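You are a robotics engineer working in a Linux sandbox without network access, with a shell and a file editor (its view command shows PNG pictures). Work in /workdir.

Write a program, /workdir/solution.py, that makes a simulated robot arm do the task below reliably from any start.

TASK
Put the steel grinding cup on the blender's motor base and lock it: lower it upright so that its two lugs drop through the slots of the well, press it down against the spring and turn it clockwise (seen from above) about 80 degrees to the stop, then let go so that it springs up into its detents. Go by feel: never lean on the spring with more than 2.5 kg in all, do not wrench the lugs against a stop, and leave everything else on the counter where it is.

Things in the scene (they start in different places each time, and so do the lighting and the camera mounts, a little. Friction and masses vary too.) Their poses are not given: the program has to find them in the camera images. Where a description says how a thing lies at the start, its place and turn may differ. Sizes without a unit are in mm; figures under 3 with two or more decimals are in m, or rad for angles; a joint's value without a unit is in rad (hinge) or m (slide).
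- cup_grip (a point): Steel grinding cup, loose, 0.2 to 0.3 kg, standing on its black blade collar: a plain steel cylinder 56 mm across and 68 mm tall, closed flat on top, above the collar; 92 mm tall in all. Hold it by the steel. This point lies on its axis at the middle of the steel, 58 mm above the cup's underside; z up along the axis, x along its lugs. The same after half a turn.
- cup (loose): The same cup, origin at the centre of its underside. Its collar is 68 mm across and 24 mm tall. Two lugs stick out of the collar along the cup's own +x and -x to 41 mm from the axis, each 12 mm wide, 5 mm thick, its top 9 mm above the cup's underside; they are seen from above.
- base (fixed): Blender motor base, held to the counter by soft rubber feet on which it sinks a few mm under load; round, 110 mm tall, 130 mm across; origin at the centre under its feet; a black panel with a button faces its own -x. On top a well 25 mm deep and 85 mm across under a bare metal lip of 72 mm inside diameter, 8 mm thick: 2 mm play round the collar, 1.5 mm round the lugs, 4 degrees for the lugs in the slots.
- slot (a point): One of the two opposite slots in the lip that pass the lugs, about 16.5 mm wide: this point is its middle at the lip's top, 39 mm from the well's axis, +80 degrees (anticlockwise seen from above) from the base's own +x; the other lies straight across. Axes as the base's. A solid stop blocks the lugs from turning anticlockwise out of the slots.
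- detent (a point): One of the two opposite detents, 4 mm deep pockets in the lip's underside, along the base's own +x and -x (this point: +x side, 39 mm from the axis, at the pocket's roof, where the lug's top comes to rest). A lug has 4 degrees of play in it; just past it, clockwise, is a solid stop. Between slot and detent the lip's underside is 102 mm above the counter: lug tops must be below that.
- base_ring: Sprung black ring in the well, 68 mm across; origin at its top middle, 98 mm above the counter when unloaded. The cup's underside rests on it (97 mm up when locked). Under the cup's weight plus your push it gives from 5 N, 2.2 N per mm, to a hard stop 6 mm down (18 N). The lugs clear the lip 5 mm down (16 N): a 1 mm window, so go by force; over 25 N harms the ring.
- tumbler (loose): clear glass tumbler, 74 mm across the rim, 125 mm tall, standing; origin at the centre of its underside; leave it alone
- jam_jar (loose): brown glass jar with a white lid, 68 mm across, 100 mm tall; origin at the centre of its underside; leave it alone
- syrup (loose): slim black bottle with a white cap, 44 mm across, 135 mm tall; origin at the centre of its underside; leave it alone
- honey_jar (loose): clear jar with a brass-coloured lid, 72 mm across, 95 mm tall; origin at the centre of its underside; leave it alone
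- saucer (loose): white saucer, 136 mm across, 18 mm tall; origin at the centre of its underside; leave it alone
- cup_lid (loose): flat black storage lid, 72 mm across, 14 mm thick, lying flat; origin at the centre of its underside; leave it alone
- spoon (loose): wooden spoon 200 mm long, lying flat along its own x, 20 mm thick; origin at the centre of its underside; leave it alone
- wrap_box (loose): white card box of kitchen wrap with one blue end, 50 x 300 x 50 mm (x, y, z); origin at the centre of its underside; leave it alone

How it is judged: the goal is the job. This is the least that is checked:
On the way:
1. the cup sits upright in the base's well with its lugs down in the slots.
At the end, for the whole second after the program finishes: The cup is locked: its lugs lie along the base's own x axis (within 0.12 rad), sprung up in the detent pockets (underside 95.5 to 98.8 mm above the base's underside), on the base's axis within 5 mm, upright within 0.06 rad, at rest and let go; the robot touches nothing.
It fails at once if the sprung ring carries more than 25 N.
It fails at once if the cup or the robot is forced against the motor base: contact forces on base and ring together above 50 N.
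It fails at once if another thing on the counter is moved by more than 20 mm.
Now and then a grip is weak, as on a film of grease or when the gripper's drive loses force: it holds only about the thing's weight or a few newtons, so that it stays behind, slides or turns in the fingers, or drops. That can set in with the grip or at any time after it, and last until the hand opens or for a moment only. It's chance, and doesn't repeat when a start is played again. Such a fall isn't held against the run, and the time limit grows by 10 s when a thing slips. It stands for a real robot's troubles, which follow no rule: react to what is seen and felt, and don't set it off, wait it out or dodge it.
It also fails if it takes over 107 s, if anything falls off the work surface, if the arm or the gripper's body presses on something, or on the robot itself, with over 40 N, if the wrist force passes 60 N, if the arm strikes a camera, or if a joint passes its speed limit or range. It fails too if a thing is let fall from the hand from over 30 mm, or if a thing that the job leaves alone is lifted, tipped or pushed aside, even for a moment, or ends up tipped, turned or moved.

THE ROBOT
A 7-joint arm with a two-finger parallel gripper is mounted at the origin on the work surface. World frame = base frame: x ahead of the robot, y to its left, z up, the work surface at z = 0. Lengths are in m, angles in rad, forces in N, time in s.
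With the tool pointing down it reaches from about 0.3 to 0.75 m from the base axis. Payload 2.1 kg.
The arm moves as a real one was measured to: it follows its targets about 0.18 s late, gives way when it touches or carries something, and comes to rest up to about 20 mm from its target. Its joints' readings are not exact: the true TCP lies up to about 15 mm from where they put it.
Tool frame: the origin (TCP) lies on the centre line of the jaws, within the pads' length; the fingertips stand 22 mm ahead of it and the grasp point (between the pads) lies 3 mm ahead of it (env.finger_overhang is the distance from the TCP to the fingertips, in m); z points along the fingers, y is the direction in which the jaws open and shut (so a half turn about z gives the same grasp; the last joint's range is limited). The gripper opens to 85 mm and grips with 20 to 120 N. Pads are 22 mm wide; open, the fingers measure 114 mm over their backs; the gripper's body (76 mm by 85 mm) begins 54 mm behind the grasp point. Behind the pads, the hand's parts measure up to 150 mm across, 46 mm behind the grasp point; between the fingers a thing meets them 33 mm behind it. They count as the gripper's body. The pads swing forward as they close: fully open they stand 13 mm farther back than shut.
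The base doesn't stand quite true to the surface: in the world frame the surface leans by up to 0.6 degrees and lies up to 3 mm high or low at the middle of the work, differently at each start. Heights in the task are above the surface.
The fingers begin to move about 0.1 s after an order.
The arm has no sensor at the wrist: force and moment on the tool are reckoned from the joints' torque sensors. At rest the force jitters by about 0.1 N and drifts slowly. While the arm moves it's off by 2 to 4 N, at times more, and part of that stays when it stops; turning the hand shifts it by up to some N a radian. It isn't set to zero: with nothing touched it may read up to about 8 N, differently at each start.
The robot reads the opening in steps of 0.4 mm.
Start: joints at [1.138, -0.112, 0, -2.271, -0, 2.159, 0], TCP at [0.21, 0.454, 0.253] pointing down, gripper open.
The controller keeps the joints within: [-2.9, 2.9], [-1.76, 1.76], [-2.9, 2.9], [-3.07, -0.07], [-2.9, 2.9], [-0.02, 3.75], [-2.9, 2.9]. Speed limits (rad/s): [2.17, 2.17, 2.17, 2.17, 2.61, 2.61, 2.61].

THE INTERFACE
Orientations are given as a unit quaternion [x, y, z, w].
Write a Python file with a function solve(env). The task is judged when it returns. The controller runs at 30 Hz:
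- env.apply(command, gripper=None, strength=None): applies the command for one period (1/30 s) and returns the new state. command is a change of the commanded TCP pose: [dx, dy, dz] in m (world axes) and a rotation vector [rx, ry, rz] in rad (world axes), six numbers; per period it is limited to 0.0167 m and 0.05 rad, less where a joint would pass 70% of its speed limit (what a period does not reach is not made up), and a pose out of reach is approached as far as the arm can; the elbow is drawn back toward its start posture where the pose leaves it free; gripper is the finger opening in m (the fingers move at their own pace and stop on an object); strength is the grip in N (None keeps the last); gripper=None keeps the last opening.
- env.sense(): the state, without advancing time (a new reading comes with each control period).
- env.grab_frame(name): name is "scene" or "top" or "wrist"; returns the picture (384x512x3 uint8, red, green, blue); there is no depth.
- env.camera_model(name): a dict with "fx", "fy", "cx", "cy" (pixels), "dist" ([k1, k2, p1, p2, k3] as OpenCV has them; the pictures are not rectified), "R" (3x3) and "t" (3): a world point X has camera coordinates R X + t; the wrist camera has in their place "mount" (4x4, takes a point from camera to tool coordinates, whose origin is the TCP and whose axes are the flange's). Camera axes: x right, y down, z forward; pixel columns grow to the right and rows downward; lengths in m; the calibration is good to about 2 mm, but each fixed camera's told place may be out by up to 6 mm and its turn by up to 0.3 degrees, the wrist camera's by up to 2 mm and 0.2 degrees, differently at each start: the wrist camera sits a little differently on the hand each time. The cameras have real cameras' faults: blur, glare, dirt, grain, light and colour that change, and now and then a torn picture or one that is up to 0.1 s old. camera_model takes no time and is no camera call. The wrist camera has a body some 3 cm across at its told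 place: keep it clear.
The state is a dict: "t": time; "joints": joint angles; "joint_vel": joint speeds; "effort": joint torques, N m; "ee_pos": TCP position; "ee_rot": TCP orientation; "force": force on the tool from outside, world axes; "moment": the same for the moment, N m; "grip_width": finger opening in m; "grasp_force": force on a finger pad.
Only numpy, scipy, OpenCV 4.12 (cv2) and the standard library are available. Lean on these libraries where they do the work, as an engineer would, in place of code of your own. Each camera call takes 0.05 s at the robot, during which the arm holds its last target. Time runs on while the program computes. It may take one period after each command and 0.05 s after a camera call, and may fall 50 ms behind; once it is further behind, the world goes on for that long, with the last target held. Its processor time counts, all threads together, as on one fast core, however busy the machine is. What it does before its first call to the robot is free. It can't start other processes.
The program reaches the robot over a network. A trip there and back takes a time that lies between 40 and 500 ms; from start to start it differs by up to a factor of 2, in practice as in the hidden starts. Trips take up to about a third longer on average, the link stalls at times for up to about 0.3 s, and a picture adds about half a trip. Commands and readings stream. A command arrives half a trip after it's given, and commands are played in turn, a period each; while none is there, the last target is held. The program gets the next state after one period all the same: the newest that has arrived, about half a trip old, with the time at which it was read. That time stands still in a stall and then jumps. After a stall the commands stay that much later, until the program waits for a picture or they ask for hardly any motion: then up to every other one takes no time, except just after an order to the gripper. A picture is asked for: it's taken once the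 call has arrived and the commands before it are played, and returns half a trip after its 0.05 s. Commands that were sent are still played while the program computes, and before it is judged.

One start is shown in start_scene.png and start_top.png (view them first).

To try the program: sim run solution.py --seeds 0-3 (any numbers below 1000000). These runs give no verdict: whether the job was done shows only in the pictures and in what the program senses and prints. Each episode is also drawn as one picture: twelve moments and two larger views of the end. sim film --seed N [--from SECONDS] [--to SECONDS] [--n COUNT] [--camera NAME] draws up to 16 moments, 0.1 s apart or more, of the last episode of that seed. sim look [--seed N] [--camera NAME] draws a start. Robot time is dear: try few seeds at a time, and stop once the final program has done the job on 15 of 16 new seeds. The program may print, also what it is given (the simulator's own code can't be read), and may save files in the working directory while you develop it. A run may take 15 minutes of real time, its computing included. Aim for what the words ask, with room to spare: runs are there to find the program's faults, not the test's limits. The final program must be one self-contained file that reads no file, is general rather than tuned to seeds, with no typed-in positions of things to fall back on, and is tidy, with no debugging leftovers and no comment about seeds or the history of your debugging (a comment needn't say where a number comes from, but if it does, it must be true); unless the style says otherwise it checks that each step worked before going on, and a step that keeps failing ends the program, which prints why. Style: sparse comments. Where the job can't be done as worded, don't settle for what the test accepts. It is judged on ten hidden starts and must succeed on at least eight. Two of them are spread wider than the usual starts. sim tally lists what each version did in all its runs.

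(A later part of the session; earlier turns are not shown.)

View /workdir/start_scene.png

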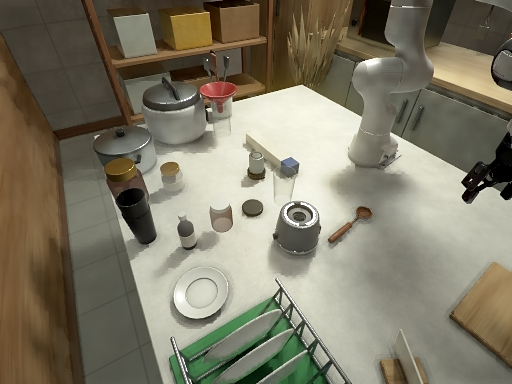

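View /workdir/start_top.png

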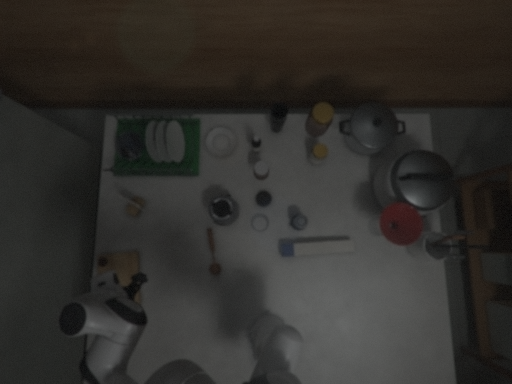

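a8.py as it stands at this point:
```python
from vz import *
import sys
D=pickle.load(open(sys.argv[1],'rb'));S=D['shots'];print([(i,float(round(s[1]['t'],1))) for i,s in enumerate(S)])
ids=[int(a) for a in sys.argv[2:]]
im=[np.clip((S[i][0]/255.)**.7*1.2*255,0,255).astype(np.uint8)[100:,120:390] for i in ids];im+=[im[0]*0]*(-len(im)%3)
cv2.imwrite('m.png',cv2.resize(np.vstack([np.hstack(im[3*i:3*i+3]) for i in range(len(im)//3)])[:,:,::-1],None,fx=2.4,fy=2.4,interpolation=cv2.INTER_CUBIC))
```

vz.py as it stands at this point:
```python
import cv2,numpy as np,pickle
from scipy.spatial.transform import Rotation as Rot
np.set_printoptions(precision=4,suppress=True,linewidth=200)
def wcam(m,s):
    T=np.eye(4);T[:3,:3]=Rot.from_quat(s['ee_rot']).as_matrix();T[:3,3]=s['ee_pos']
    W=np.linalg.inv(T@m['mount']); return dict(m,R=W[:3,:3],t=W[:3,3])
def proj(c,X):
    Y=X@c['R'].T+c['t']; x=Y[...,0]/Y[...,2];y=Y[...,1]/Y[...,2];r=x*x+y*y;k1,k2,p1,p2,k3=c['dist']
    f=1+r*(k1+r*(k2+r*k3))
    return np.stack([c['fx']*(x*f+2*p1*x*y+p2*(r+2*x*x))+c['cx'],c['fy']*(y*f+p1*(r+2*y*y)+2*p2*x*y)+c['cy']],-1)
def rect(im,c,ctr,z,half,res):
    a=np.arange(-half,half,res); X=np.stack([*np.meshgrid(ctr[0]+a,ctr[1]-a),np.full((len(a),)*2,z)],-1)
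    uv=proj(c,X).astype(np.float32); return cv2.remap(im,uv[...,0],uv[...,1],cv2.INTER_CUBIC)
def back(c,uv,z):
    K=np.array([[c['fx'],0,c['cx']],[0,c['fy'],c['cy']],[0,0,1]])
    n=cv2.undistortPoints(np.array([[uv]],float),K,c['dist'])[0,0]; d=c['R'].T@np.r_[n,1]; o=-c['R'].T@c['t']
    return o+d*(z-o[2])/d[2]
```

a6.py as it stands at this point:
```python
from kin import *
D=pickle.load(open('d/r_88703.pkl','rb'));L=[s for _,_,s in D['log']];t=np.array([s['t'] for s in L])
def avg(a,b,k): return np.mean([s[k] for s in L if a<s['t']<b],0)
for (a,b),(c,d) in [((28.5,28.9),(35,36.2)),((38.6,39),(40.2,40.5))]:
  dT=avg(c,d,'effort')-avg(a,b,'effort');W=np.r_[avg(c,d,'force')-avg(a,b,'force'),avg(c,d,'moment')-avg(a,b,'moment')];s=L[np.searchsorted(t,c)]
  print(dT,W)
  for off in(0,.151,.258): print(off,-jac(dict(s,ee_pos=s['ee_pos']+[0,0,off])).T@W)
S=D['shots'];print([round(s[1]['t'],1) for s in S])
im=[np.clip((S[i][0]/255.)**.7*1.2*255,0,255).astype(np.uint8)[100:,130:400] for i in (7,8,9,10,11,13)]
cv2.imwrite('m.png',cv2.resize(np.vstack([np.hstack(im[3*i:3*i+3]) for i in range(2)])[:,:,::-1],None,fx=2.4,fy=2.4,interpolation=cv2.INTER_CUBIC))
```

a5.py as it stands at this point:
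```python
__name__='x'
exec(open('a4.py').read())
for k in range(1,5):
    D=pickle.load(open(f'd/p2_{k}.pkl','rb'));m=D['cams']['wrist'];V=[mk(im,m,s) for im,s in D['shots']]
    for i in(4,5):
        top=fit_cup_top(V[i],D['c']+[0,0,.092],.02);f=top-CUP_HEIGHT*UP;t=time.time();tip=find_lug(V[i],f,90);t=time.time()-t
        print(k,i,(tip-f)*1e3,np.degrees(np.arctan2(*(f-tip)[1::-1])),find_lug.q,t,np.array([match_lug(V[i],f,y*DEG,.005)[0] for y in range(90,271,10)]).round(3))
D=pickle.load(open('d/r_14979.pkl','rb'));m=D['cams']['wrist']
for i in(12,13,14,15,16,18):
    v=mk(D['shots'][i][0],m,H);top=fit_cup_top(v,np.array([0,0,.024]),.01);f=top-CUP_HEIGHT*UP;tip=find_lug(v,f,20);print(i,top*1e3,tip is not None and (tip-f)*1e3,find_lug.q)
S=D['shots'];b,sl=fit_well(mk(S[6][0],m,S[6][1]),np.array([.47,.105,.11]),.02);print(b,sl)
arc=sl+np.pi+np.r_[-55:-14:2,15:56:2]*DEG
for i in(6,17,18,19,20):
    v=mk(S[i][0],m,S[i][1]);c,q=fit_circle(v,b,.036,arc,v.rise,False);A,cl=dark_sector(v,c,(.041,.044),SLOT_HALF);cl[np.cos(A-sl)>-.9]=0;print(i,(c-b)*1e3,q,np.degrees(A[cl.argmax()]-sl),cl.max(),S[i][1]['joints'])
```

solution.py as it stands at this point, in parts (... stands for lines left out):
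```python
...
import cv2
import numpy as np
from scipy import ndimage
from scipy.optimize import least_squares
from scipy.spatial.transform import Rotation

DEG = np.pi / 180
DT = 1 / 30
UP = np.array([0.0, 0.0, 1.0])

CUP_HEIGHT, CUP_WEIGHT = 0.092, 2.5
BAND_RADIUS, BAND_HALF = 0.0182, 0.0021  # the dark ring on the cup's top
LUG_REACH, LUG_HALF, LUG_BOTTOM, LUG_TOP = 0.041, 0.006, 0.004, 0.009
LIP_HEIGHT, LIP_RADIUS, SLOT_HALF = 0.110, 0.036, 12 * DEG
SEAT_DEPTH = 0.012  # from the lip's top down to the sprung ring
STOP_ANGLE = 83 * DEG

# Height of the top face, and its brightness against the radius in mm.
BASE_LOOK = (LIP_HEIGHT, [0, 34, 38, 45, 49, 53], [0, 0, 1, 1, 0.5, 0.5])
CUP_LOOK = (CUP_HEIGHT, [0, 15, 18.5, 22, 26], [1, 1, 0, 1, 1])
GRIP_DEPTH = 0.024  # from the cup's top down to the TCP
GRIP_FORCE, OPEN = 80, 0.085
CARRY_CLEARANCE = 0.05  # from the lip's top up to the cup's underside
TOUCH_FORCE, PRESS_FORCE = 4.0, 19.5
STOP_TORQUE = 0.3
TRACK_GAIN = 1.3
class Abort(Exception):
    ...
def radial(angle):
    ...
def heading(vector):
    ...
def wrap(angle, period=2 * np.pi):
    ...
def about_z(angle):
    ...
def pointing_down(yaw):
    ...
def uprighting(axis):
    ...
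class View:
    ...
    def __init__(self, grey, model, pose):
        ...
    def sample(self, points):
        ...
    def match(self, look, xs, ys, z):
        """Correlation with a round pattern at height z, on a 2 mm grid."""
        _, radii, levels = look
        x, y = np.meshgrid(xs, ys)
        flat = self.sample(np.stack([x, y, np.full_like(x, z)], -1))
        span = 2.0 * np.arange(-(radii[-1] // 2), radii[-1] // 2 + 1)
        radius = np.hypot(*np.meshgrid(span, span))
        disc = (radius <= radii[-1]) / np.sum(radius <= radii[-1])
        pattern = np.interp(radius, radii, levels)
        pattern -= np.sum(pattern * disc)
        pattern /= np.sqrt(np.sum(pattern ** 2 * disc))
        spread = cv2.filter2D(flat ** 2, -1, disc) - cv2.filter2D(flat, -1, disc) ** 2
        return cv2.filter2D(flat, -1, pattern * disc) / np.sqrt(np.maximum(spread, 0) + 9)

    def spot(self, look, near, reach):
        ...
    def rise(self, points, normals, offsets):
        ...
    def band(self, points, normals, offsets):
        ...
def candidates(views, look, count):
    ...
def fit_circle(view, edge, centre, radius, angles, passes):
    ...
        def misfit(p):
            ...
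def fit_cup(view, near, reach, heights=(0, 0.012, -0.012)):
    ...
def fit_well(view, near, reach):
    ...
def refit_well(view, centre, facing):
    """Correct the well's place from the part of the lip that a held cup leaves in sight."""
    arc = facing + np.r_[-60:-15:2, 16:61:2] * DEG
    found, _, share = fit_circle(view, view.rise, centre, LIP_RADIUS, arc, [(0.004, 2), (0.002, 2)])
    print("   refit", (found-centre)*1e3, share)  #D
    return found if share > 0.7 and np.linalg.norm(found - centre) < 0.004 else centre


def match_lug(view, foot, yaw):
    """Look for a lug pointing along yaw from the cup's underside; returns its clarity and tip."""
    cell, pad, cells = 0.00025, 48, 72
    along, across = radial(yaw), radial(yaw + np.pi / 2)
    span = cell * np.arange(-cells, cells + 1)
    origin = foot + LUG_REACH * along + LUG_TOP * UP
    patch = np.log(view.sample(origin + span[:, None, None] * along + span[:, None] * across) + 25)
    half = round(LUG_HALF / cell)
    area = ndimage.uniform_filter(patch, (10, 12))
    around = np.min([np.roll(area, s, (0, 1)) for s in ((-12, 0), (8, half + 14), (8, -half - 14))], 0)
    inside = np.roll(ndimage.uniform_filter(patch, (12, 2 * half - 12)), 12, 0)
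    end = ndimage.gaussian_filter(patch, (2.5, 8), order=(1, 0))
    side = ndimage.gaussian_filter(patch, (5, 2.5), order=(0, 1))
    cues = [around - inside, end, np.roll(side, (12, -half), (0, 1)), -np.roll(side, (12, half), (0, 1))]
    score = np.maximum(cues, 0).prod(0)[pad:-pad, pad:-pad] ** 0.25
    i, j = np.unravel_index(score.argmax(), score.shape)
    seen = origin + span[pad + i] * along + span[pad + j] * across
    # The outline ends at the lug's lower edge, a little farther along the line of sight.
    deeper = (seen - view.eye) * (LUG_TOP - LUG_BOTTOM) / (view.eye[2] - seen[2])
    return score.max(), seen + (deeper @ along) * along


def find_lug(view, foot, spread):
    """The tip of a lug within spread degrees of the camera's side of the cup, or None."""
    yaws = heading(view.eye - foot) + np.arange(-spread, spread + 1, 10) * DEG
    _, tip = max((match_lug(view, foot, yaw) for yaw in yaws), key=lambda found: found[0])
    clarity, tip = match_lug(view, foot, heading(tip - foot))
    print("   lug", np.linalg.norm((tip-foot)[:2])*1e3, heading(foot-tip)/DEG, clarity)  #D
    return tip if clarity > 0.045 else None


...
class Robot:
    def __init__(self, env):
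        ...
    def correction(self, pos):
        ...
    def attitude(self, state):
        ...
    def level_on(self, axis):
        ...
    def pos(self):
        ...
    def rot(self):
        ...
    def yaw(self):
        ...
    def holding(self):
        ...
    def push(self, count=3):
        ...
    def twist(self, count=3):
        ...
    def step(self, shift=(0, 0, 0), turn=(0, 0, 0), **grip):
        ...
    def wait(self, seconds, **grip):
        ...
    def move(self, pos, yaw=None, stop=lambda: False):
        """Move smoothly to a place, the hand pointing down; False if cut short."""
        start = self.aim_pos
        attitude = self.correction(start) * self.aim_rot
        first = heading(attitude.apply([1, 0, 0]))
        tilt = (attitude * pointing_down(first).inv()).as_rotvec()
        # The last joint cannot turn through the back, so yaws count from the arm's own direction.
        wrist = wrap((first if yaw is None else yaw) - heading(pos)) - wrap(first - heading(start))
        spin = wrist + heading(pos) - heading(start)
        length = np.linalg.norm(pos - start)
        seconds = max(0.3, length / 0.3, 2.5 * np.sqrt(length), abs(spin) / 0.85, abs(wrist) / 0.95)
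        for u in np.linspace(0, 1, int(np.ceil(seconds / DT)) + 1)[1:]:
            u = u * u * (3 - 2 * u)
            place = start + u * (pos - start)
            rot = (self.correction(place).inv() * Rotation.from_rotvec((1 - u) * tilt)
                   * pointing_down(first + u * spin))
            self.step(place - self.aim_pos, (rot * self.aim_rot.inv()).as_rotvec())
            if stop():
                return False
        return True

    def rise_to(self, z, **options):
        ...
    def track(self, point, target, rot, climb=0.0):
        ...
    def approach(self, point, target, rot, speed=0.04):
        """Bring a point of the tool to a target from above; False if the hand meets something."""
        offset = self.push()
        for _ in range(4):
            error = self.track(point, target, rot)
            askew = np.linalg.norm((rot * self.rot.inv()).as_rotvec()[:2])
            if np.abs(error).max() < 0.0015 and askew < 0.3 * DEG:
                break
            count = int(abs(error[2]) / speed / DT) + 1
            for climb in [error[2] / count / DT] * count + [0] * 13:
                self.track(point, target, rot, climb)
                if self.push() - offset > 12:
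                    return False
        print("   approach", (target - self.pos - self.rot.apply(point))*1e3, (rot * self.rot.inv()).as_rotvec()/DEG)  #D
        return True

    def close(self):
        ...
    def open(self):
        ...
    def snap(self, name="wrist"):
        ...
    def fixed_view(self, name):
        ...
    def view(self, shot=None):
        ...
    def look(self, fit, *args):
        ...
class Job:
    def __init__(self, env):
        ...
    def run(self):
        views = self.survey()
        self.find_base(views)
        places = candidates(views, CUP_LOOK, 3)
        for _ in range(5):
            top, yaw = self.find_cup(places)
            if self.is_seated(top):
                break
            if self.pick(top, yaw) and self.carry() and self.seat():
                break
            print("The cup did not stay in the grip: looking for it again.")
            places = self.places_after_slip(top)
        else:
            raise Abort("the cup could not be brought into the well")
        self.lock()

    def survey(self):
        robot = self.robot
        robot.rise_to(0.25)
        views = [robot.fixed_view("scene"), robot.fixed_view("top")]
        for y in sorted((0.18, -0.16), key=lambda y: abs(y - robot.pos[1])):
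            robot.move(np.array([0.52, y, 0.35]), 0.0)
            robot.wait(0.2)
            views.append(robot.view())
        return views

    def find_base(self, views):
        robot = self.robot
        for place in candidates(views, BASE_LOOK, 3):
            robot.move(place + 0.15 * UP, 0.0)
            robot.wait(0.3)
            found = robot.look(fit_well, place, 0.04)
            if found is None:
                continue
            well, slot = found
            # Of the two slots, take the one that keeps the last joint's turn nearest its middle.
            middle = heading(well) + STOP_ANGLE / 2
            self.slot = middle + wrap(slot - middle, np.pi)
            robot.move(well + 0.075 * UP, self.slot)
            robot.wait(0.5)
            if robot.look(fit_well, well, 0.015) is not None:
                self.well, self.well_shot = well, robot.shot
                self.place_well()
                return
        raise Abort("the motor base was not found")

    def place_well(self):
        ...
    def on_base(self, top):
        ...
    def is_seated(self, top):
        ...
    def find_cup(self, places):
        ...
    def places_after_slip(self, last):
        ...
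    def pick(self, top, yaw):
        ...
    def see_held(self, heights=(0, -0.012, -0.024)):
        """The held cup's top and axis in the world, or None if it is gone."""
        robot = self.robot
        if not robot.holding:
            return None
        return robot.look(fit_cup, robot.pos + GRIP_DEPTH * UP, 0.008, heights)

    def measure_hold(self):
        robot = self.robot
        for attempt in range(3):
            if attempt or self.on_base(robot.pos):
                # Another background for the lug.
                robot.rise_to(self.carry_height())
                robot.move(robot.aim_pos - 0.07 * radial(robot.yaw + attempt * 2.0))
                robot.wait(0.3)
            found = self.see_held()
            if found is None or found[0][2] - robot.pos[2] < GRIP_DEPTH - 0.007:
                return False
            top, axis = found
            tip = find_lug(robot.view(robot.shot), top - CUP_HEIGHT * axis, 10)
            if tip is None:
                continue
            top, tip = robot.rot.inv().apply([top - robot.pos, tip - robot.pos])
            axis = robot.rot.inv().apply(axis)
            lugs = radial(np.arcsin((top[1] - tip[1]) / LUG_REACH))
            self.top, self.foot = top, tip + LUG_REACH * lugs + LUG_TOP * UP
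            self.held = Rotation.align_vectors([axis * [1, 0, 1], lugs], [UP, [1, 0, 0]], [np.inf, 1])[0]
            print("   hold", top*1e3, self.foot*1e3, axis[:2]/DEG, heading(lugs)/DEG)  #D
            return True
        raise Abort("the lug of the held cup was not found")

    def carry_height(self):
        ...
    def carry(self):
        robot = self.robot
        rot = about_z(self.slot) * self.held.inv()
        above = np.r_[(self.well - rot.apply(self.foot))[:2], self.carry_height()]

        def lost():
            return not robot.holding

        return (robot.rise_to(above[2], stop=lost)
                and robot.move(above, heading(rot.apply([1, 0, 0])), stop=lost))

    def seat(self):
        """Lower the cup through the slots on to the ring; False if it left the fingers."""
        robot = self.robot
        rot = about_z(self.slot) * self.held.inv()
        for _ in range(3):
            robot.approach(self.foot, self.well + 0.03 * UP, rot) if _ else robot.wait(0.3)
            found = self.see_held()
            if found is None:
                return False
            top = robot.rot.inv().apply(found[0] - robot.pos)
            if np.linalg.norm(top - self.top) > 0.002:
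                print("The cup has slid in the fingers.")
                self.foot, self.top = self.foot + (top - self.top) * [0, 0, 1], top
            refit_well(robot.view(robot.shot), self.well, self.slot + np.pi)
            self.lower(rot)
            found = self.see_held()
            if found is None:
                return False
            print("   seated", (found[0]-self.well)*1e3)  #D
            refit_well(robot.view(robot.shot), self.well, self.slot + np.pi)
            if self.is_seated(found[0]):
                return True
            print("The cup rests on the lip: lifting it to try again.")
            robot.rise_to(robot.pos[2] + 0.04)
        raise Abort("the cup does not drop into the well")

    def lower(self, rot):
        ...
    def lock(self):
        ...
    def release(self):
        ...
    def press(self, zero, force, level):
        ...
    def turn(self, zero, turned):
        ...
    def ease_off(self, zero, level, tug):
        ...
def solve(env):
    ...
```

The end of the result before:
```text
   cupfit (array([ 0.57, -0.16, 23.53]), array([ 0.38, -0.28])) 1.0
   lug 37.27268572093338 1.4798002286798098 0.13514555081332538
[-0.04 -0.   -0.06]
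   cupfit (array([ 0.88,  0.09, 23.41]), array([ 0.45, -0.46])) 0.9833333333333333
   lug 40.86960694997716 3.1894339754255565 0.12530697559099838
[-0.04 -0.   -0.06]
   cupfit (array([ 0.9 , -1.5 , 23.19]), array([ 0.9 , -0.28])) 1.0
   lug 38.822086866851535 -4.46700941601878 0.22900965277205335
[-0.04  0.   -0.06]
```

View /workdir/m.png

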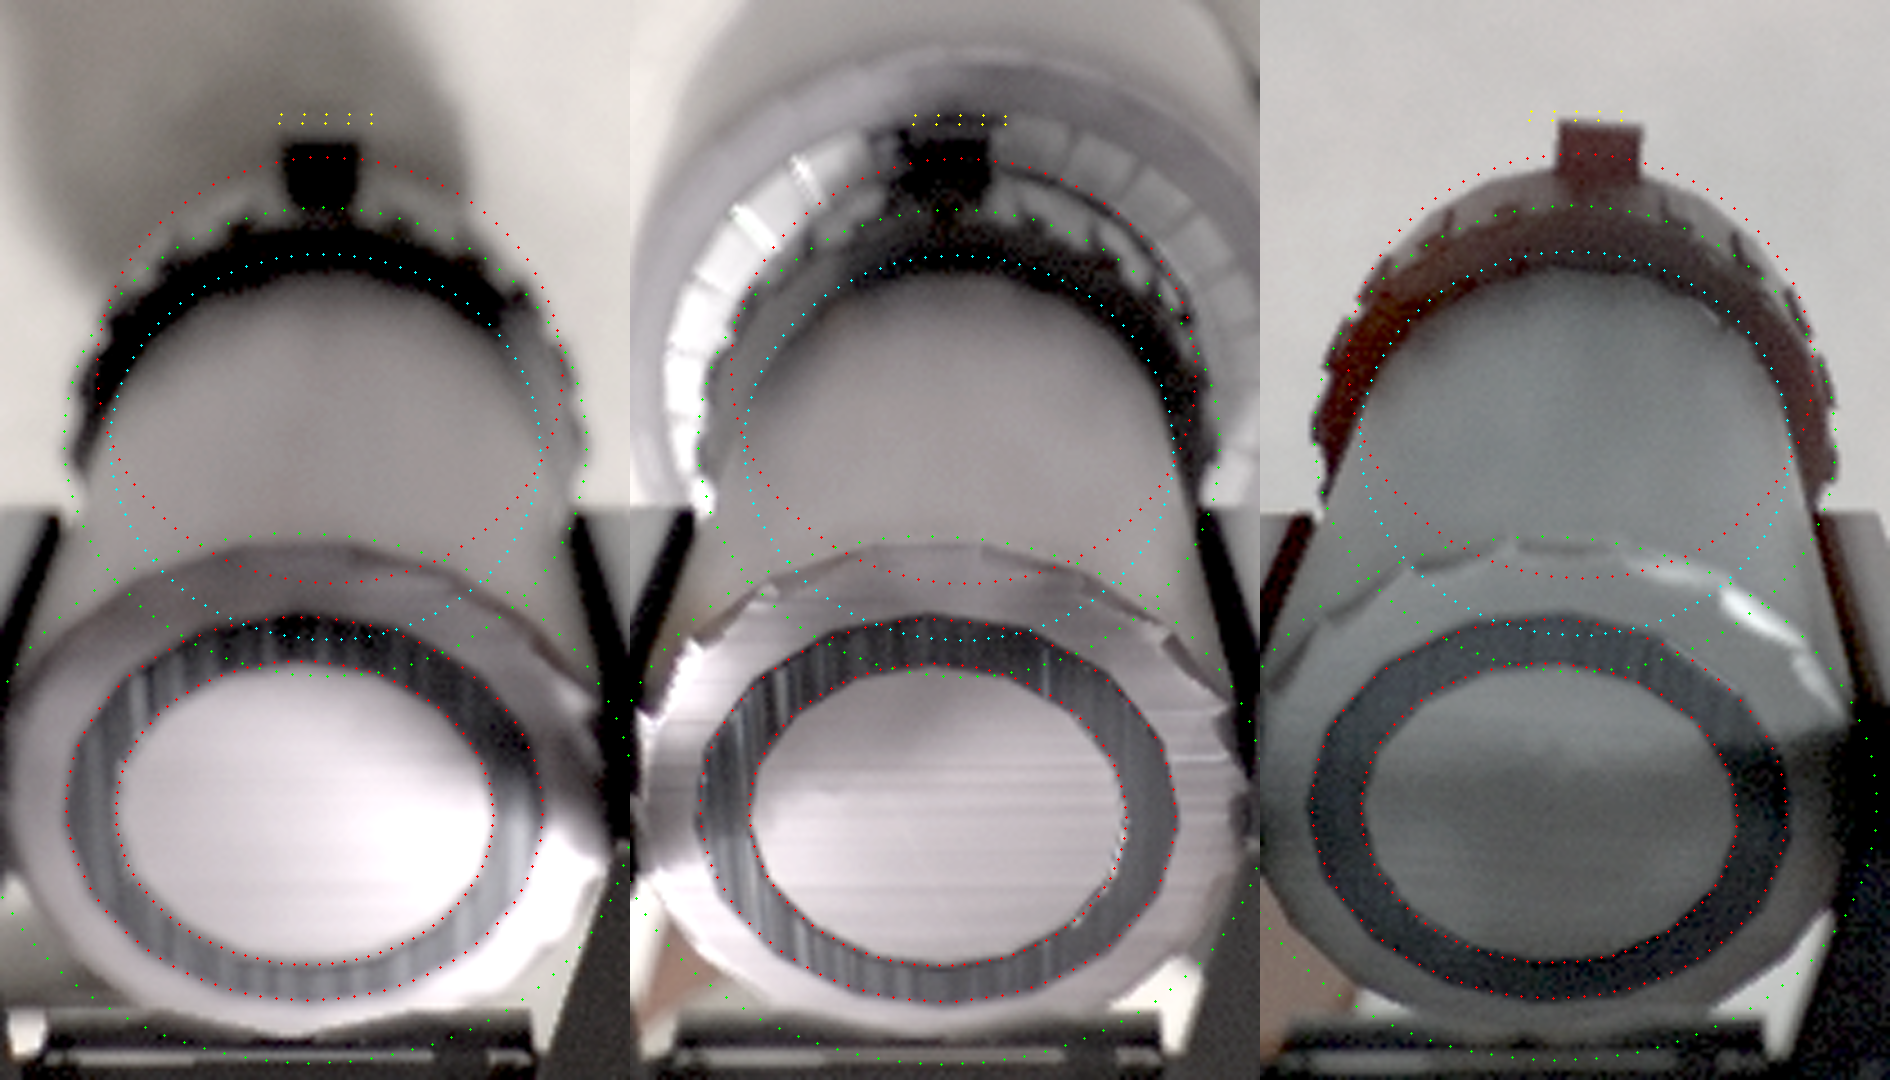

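```bash
cd /workdir; python3 - <<'E'
s=open('solution.py').read()
def rep(a,b):
    global s
    assert s.count(a)==1,a
    s=s.replace(a,b)
rep('''        flat = self.sample(np.stack([x, y, np.full_like(x, z)], -1))
''','''        flat = self.sample(np.stack([x, y, np.full_like(x, z)], -1))
        if look is CUP_LOOK:
            # Steel mirrors its surroundings: keep only narrow dark marks, strong or faint alike.
            marks = cv2.morphologyEx(np.log(flat + 15), cv2.MORPH_BLACKHAT, np.ones((5, 5)))
            flat = -40 * np.tanh(marks / 0.25)
''')
rep("LUG_REACH, LUG_HALF, LUG_BOTTOM, LUG_TOP = 0.041, 0.006, 0.004, 0.009","LUG_REACH, LUG_HALF, LUG_TOP = 0.039, 0.0053, 0.009  # the lug's top face, inside its bevel")
a=s.index("    seen = origin + span[pad + i]");b=s.index("def find_lug")
s=s[:a]+"    return score.max(), origin + span[pad + i] * along + span[pad + j] * across\n\n\n"+s[b:]
a=s.index("            top, tip = robot.rot.inv().apply([top");b=s.index("            return True\n        raise Abort(\"the lug of")
s=s[:a]+'''            self.note_hold(top, axis, None)
            across = self.top[1] - robot.rot.inv().apply(tip - robot.pos)[1]
            self.note_hold(top, axis, np.arcsin(across / LUG_REACH))
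'''+s[b:]
rep('''    def measure_hold(self):''','''    def note_hold(self, top, axis, lugs):
        to_tool = self.robot.rot.inv()
        self.top, self.lugs = to_tool.apply(top - self.robot.pos), lugs or 0
        axis = to_tool.apply(axis) * [1, 0, 1]  # the pads leave it free to tilt one way only
        self.foot = self.top - CUP_HEIGHT * axis
        self.held = Rotation.align_vectors([axis, radial(self.lugs)], [UP, [1, 0, 0]], [np.inf, 1])[0]
        print("   hold", self.top*1e3, self.foot*1e3, axis[:2]/DEG, self.lugs/DEG)  #D

    def measure_hold(self):''')
a=s.index("        rot = about_z(self.slot) * self.held.inv()\n        for _ in range(3):");b=s.index("            found = self.see_held()\n            if found is None:\n                return False\n            print(\"   seated")
s=s[:a]+'''        for _ in range(3):
            robot.approach(self.foot, self.well + 0.018 * UP, about_z(self.slot) * self.held.inv())
            found = self.see_held()
            if found is None:
                return False
            self.note_hold(*found, self.lugs)
            self.well = refit_well(robot.view(robot.shot), self.well, self.slot + np.pi)
            self.lower(about_z(self.slot) * self.held.inv())
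'''+s[b:]
rep('''            refit_well(robot.view(robot.shot), self.well, self.slot + np.pi)
            if self.is''','''            if self.is''')
rep("[(0.004, 2), (0.002, 2)])","[(0.005, 2), (0.003, 2), (0.002, 2)])")
rep("np.linalg.norm(found - centre) < 0.004","np.linalg.norm(found - centre) < 0.006")
rep("        robot = self.robot\n        offset, searched","        robot = self.robot\n        offset, searched")
open('solution.py','w').write(s)
E
cat > a10.py <<'E'
__name__='x'
exec(open('a9.py').read())
D=pickle.load(open('d/r_88703.pkl','rb'));m=D['cams']['wrist']
for i in(8,9,12,16,17,18,19,20,21): v=mk(D['shots'][i][0],m,H);p,ax=fit_cup(v,np.array([0,0,.024]),.008)
for k in range(1,5):
    D=pickle.load(open(f'd/p2_{k}.pkl','rb'));m=D['cams']['wrist'];V=[mk(im,m,s) for im,s in D['shots']];F=[mk(D[n],D['cams'][n]) for n in('scene','top')]
    xs, ys = np.arange(0.24, 0.82, 0.002), np.arange(-0.56, 0.56, 0.002);near=np.hypot(*np.meshgrid(xs-D['c'][0],ys-D['c'][1]))<.04
    print(D['c'],[(M[near].max().round(2).item(),M[~near].max().round(2).item()) for M in [v.match(CUP_LOOK,xs,ys,.092) for v in V[:3]+F]],*candidates([V[0],V[2]]+F,CUP_LOOK,2))
    for i in(4,5): p,ax=fit_cup(V[i],D['c']+[0,0,.092],.04);find_lug(V[i],p-.092*ax,40)
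E
python3 a10.py; cp d/r_88703.pkl d/old3.pkl; cat solution.py sweep.py rec.py > t.py; sim run t.py --seeds 3 | tee o.txt
```

```text
   cupfit (array([ 1.13, -0.13, 23.54]), array([ 0.66, -0.12])) 1.0
   cupfit (array([ 1.14, -0.13, 23.52]), array([ 0.64, -0.1 ])) 1.0
   cupfit (array([ 0.47, -0.17, 24.73]), array([ 0.55, -0.25])) 1.0
   cupfit (array([ 0.57, -0.16, 23.53]), array([ 0.38, -0.28])) 1.0
   cupfit (array([ 0.9 ,  0.12, 23.37]), array([ 0.41, -0.39])) 0.9916666666666667
   cupfit (array([ 0.9,  0.1, 23.4]), array([ 0.49, -0.42])) 0.9916666666666667
   cupfit (array([ 0.96,  0.14, 23.32]), array([ 0.39, -0.39])) 0.9916666666666667
   cupfit (array([ 0.88,  0.09, 23.41]), array([ 0.45, -0.46])) 0.9833333333333333
   cupfit (array([ 0.99,  0.14, 23.28]), array([ 0.31, -0.34])) 0.9916666666666667
[0.47 0.28 0.  ] [(0.88, 0.41), (0.89, 0.44), (0.07, 0.36), (0.79, 0.53), (0.47, 0.38)] [0.46 0.28 0.09] [0.72 0.17 0.09]
   cupfit (array([463.78, 281.41, 100.35]), array([-1.89, -0.97])) 1.0
   lug 42.00074404102862 15.931534000898282 0.08175127834001504
   cupfit (array([461.82, 283.2 , 100.8 ]), array([-1.32,  0.43])) 1.0
   lug 39.25318458418374 12.428723985667839 0.07357443806243344
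[ 0.59 -0.27  0.  ] [(0.05, 0.43), (0.59, 0.52), (0.85, 0.4), (0.77, 0.49), (0.63, 0.36)] [ 0.57 -0.24  0.09] [0.77 0.16 0.09]
   cupfit (array([ 578.14, -260.67,  101.46]), array([-0.04,  1.75])) 1.0
   lug 39.50079113131785 21.93389956782647 0.0887262771675069
   cupfit (array([ 577.84, -259.08,  100.83]), array([-0.58,  1.81])) 1.0
   lug 40.999999999999964 22.382945859314137 0.09460733360785999
[0.57 0.21 0.  ] [(0.86, 0.46), (0.89, 0.45), (0.43, 0.45), (0.83, 0.48), (0.42, 0.33)] [0.56 0.21 0.09] [0.74 0.24 0.09]
   cupfit (array([565.13, 212.49,  99.18]), array([-0.52, -0.28])) 1.0
   lug 38.00328933131978 23.28637025227956 0.1028044632933181
   cupfit (array([563.37, 214.88,  99.35]), array([-1.59,  0.12])) 1.0
   lug 39.757074842095776 21.03233817992682 0.1053370292830721
[0.64 0.07 0.  ] [(0.76, 0.4), (0.86, 0.4), (0.83, 0.42), (0.82, 0.53), (0.66, 0.34)] [0.62 0.08 0.09] [0.76 0.05 0.09]
   cupfit (array([629.19,  75.44, 101.31]), array([-1.8 ,  1.04])) 1.0
   lug 41.003048667141755 19.88815431188759 0.1122995559620822
   cupfit (array([628.08,  77.68, 101.38]), array([-1.21,  1.24])) 1.0
   lug 40.000000000000064 19.9352588995946 0.11654577171296761
seed 3: ran (64.41 s, 0.95 s of it while the program computed)
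  peaks (forces smoothed over 0.04 s; joint_speed as a share of its limit): {'wrist_N': 10.46, 'joint_speed': 0.55}
  printed:
    6.1    wellfit [ 628.9365 -191.3131  122.9833] 105.5 0.8 0.13194461622982093
    9.1    wellfit [ 627.1665 -189.9974  117.5097] 105.5 0.8583333333333333 0.1608998680586886
    9.1    wellfit [ 627.1665 -189.9974  117.5097] 105.5 0.8583333333333333 0.1608998680586886
    13.0    cupfit (array([564.9337, 213.3618,  99.92  ]), array([-1.4128,  0.9951])) 1.0
    13.0    lug 38.75322567219406 18.446949282370486 0.10272186384555793
    14.6    cupfit (array([563.1786, 215.3702,  99.2829]), array([-2.002 ,  0.3985])) 1.0
    14.6    lean [1.0943 1.7236 0.    ]
    14.6    wellfit [ 625.2417 -188.0754  118.5111] 105.5 0.7916666666666666 0.17225226390250287
    14.6    cupfit (array([562.2528, 215.5572,  99.2549]), array([-0.0207,  0.0545])) 1.0
    17.3    approach [ 0.4961  1.0961 -1.105 ] [ 0.185   0.1036 -0.6319]
    18.0    grip 0.054740000000000004 84.95786547660828
    18.7    cupfit None 0.6
    18.7    cupfit None 0.6
    21.1 The cup did not stay in the grip: looking for it again.
    23.2    cupfit (array([559.3753, 209.6014,  99.7765]), array([0.1886, 0.1996])) 1.0
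    23.2    lug 39.007210871837536 17.792085276690184 0.1126400782733097
    24.7    cupfit (array([560.387 , 211.3325,  99.3976]), array([0.0026, 0.0023])) 1.0
    24.7    lean [1.0956 1.7204 0.0001]
    24.7    wellfit [ 625.2463 -188.0643  118.4941] 105.5 0.7916666666666666 0.17234298648073162
    24.7    cupfit (array([560.3854, 211.3319,  99.4178]), array([0.0679, 0.0086])) 1.0
    27.9    approach [0.1056 0.0635 0.4451] [ 0.0188  0.0134 -0.0131]
    28.6    grip 0.054740000000000004 85.0145673751831
    29.3    cupfit (array([560.4   , 211.7733, 101.9422]), array([0.5959, 0.305 ])) 0.9916666666666667
    31.3 The cup did not stay in the grip: looking for it again.
    33.4    cupfit (array([559.3135, 209.5676, 100.1984]), array([0.611 , 0.0258])) 1.0
    33.4    lug 38.2532678342648 19.36686007494443 0.1128088644884494
    34.9    cupfit (array([560.5253, 211.4129,  99.3724]), array([-0.0599, -0.0036])) 1.0
    34.9    lean [ 1.1134  1.7776 -0.0002]
    34.9    wellfit [ 625.1748 -188.0304  118.5338] 105.5 0.7833333333333333 0.1725121367680488
    34.9    cupfit (array([560.4741, 211.3956,  99.4111]), array([ 0.0503, -0.0392])) 1.0
    38.1    approach [ 0.3443 -0.6665  0.5434] [-0.101  -0.0303 -0.0661]
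    38.9    grip 0.054740000000000004 85.14221906661987
    39.5    cupfit None 0.6
    39.5    cupfit None 0.6
    41.9 The cup did not stay in the grip: looking for it again.
    44.1    cupfit (array([556.0115, 207.6715, 100.0574]), array([ 0.5193, -0.2276])) 1.0
    44.1    lug 38.75080644322132 20.37455389441395 0.10094364175483801
    45.6    cupfit (array([557.1743, 209.5356,  99.4168]), array([ 0.1419, -0.0186])) 1.0
    45.6    lean [ 1.0458  1.6515 -0.0001]
    45.6    wellfit [ 625.3151 -188.1346  118.4214] 105.5 0.7916666666666666 0.1721273632370459
    45.6    cupfit (array([557.2297, 209.5266,  99.4349]), array([-0.0025,  0.0283])) 1.0
    48.9    approach [ 0.3081 -0.4751  0.5725] [-0.0535 -0.011  -0.0815]
    49.6    grip 0.054740000000000004 84.81009364128113
    50.3    cupfit None 0.6
    50.3    cupfit None 0.6
    52.6 The cup did not stay in the grip: looking for it again.
    54.8    cupfit (array([552.945 , 206.1758, 100.0932]), array([ 0.5255, -0.0836])) 1.0
    54.8    lug 38.75080644322133 20.33815464063099 0.11207893172874941
    56.3    cupfit (array([553.9749, 208.1105,  99.2358]), array([-0.1275, -0.035 ])) 1.0
    56.3    lean [ 1.058   1.7831 -0.0011]
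    56.3    wellfit [ 625.1371 -188.0995  118.5104] 105.5 0.7833333333333333 0.17234819807746637
    56.3    cupfit (array([553.9135, 208.0966,  99.2306]), array([-0.0103,  0.0034])) 1.0
    59.6    approach [ 0.4278 -0.549   0.9791] [-0.0814 -0.0197 -0.0819]
    60.3    grip 0.054740000000000004 84.65274095535278
    61.0    cupfit (array([554.2445, 208.3353, 101.5279]), array([0.4622, 0.1696])) 1.0
    62.9 The cup did not stay in the grip: looking for it again.
    62.9 Giving up: the cup could not be brought into the well.
    d/r_88703.pkl
seed 3 drawn, picture: /workdir/pics/film_10_3.png
1 run
```

```bash
cd /workdir; python3 a8.py d/r_88703.pkl 8 12 15 19 23 23;python3 -c "
from vz import *
D=pickle.load(open('d/r_88703.pkl','rb'))
for i in(8,12,15,19,23): s=D['shots'][i][1];print(s['t'],s['ee_pos'],s['grip_width'],s['grasp_force'])
for c,g,s in D['log']:
  if 28.3<s['t']<31.3: print(round(s['t'],2),c[2].round(4),s['ee_pos'],s['force'][2].round(1),round(s['grasp_force']),s['grip_width'])
"
```

View /workdir/m.png

```text
[(0, 0.2), (1, 0.5), (2, 2.7), (3, 4.6), (4, 6.4), (5, 9.5), (6, 13.4), (7, 14.9), (8, 19.0), (9, 19.4), (10, 23.5), (11, 25.0), (12, 29.6), (13, 33.8), (14, 35.2), (15, 39.9), (16, 40.2), (17, 44.4), (18, 46.0), (19, 50.6), (20, 51.0), (21, 55.2), (22, 56.7), (23, 61.3)]
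18.9833 [0.5649 0.2142 0.106 ] 0.054740000000000004 84.50268030166626
29.65 [0.563  0.2127 0.1089] 0.055522 7.331440597772598
39.8583 [0.5622 0.2121 0.1046] 0.054740000000000004 84.54535245895386
50.5833 [0.5589 0.2104 0.1045] 0.054740000000000004 84.60723638534546
61.2833 [0.5565 0.2093 0.1074] 0.055131 12.471866458654404
28.31 0 [0.5602 0.2113 0.0746] -0.1 0 0.071553
28.34 0 [0.5602 0.2113 0.0746] -0.1 0 0.066861
28.38 0 [0.5602 0.2113 0.0746] -0.1 0 0.062169
28.41 0 [0.5602 0.2113 0.0746] -0.2 0 0.057477
28.44 0 [0.5604 0.2118 0.0751] -1.4 85 0.054740000000000004
28.48 0 [0.5605 0.2121 0.0753] -2.2 84 0.054740000000000004
28.52 0 [0.5604 0.2122 0.075 ] 1.2 85 0.054740000000000004
28.55 0 [0.5604 0.2121 0.075 ] 2.4 85 0.054740000000000004
28.57 0 [0.5604 0.2122 0.075 ] 2.8 85 0.054740000000000004
28.61 0 [0.5604 0.2122 0.075 ] -1.9 85 0.054740000000000004
28.64 0.0005 [0.5604 0.2121 0.0749] -0.6 86 0.054740000000000004
28.68 0.0014 [0.5604 0.2121 0.0749] -2.0 64 0.054740000000000004
28.71 0.0022 [0.5603 0.212  0.0746] 0.6 20 0.055522
28.74 0.0029 [0.5603 0.2119 0.0744] 0.1 9 0.055913000000000004
28.77 0.0034 [0.5603 0.2119 0.0744] -0.5 8 0.055913000000000004
28.79 0.0037 [0.5603 0.2119 0.0744] -0.7 8 0.055913000000000004
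28.85 0.0039 [0.5603 0.2119 0.0744] -0.5 7 0.055913000000000004
28.88 0.004 [0.5603 0.2119 0.0744] -0.7 7 0.055913000000000004
28.9 0.0039 [0.5602 0.2119 0.0744] -0.6 7 0.055913000000000004
28.95 0.0037 [0.5602 0.2119 0.0744] -0.5 7 0.055913000000000004
28.98 0.0034 [0.5603 0.2119 0.0744] -0.7 7 0.055913000000000004
29.0 0.0029 [0.5603 0.2119 0.0744] -0.8 7 0.055913000000000004
29.03 0.0022 [0.5603 0.2119 0.0744] -1.1 7 0.055913000000000004
29.07 0.0014 [0.5604 0.212  0.0747] -1.8 7 0.055913000000000004
29.1 0.0005 [0.5605 0.212  0.0751] -1.8 7 0.055913000000000004
29.15 0 [0.5611 0.2123 0.0767] -2.4 7 0.055913000000000004
29.18 0 [0.5616 0.2124 0.0784] -2.5 7 0.055913000000000004
29.22 0 [0.5619 0.2125 0.0807] -2.5 7 0.055913000000000004
29.23 0 [0.562  0.2126 0.082 ] -2.4 6 0.055913000000000004
29.28 0 [0.5622 0.2126 0.0867] -2.0 6 0.055913000000000004
29.31 0 [0.5623 0.2126 0.0893] -1.3 5 0.055913000000000004
29.68 -0.001 [0.563  0.2127 0.1089] 0.3 7 0.055522
29.68 -0.001 [0.563  0.2127 0.1089] 0.3 7 0.055522
29.74 -0.001 [0.563  0.2127 0.1089] 0.0 7 0.055522
29.77 -0.001 [0.563  0.2127 0.1089] 0.2 7 0.055522
29.8 -0.001 [0.563  0.2127 0.1089] 0.2 7 0.055522
29.84 -0.001 [0.563  0.2127 0.1089] 0.1 7 0.055522
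29.88 -0.001 [0.563  0.2127 0.1089] 0.2 7 0.055522
29.91 -0.001 [0.563  0.2127 0.1089] 0.2 7 0.055522
29.94 -0.001 [0.563  0.2127 0.1089] 0.2 7 0.055522
29.98 -0.001 [0.563  0.2127 0.1089] 0.0 7 0.055522
30.02 -0.001 [0.563  0.2127 0.1089] 0.3 7 0.055522
30.04 -0.001 [0.563  0.2127 0.1089] 0.2 7 0.055522
30.07 -0.001 [0.563  0.2127 0.1089] 0.3 7 0.055522
30.09 -0.001 [0.563  0.2127 0.1089] 0.8 7 0.055522
30.15 -0.001 [0.563  0.2127 0.1088] 0.8 7 0.055522
30.18 -0.001 [0.5629 0.2127 0.1086] 1.1 7 0.055522
30.21 -0.001 [0.5628 0.2126 0.1084] 1.2 8 0.055522
30.24 -0.001 [0.5627 0.2126 0.1081] 1.3 8 0.055522
30.27 -0.001 [0.5626 0.2126 0.1077] 1.1 8 0.055522
30.3 -0.001 [0.5624 0.2125 0.1071] 1.2 9 0.055522
30.34 -0.001 [0.562  0.2123 0.1061] 1.2 9 0.055522
30.37 -0.001 [0.5618 0.2122 0.1055] 1.1 10 0.055522
30.39 -0.001 [0.5616 0.2122 0.1048] 1.1 10 0.055522
30.44 -0.001 [0.5611 0.2119 0.1034] 1.5 9 0.055522
30.48 -0.001 [0.5607 0.2118 0.1024] 1.0 8 0.055522
30.51 -0.001 [0.5603 0.2117 0.1014] 0.8 7 0.055522
30.52 -0.001 [0.5601 0.2116 0.1008] 0.7 7 0.055522
30.55 -0.001 [0.5599 0.2116 0.1   ] 0.6 7 0.055522
30.59 -0.001 [0.5596 0.2114 0.0987] 0.7 7 0.055522
30.64 -0.001 [0.5593 0.2114 0.0971] 0.7 7 0.055522
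30.68 -0.001 [0.5592 0.2114 0.0958] 0.8 7 0.055522
30.72 -0.001 [0.5592 0.2114 0.0947] 1.2 7 0.055522
30.75 -0.001 [0.5592 0.2113 0.0937] 1.3 7 0.055522
30.78 -0.001 [0.5592 0.2114 0.0926] 1.2 7 0.055522
30.81 -0.001 [0.5592 0.2114 0.0918] 1.0 7 0.055913000000000004
30.85 -0.001 [0.5592 0.2114 0.0906] 1.4 7 0.055913000000000004
30.88 -0.001 [0.5592 0.2114 0.0898] 1.7 7 0.055913000000000004
30.89 -0.001 [0.5592 0.2114 0.0893] 1.8 7 0.055913000000000004
30.89 -0.001 [0.5592 0.2114 0.0893] 1.8 7 0.055913000000000004
30.98 -0.001 [0.5592 0.2114 0.0867] 2.2 7 0.055913000000000004
31.01 0 [0.5592 0.2114 0.0857] 1.8 7 0.055913000000000004
31.05 0 [0.5592 0.2115 0.0845] 1.8 7 0.055913000000000004
31.08 0 [0.5592 0.2115 0.0835] 1.6 7 0.055913000000000004
31.12 0 [0.5592 0.2115 0.0825] 1.5 7 0.055913000000000004
31.12 0 [0.5592 0.2115 0.0823] 1.5 7 0.055913000000000004
31.15 0 [0.5592 0.2115 0.0816] 1.6 7 0.055913000000000004
31.21 0 [0.5592 0.2115 0.0799] 1.8 7 0.055913000000000004
31.24 0 [0.5592 0.2115 0.079 ] 1.8 7 0.055913000000000004
31.27 0 [0.5592 0.2115 0.0781] 1.5 7 0.055913000000000004
```

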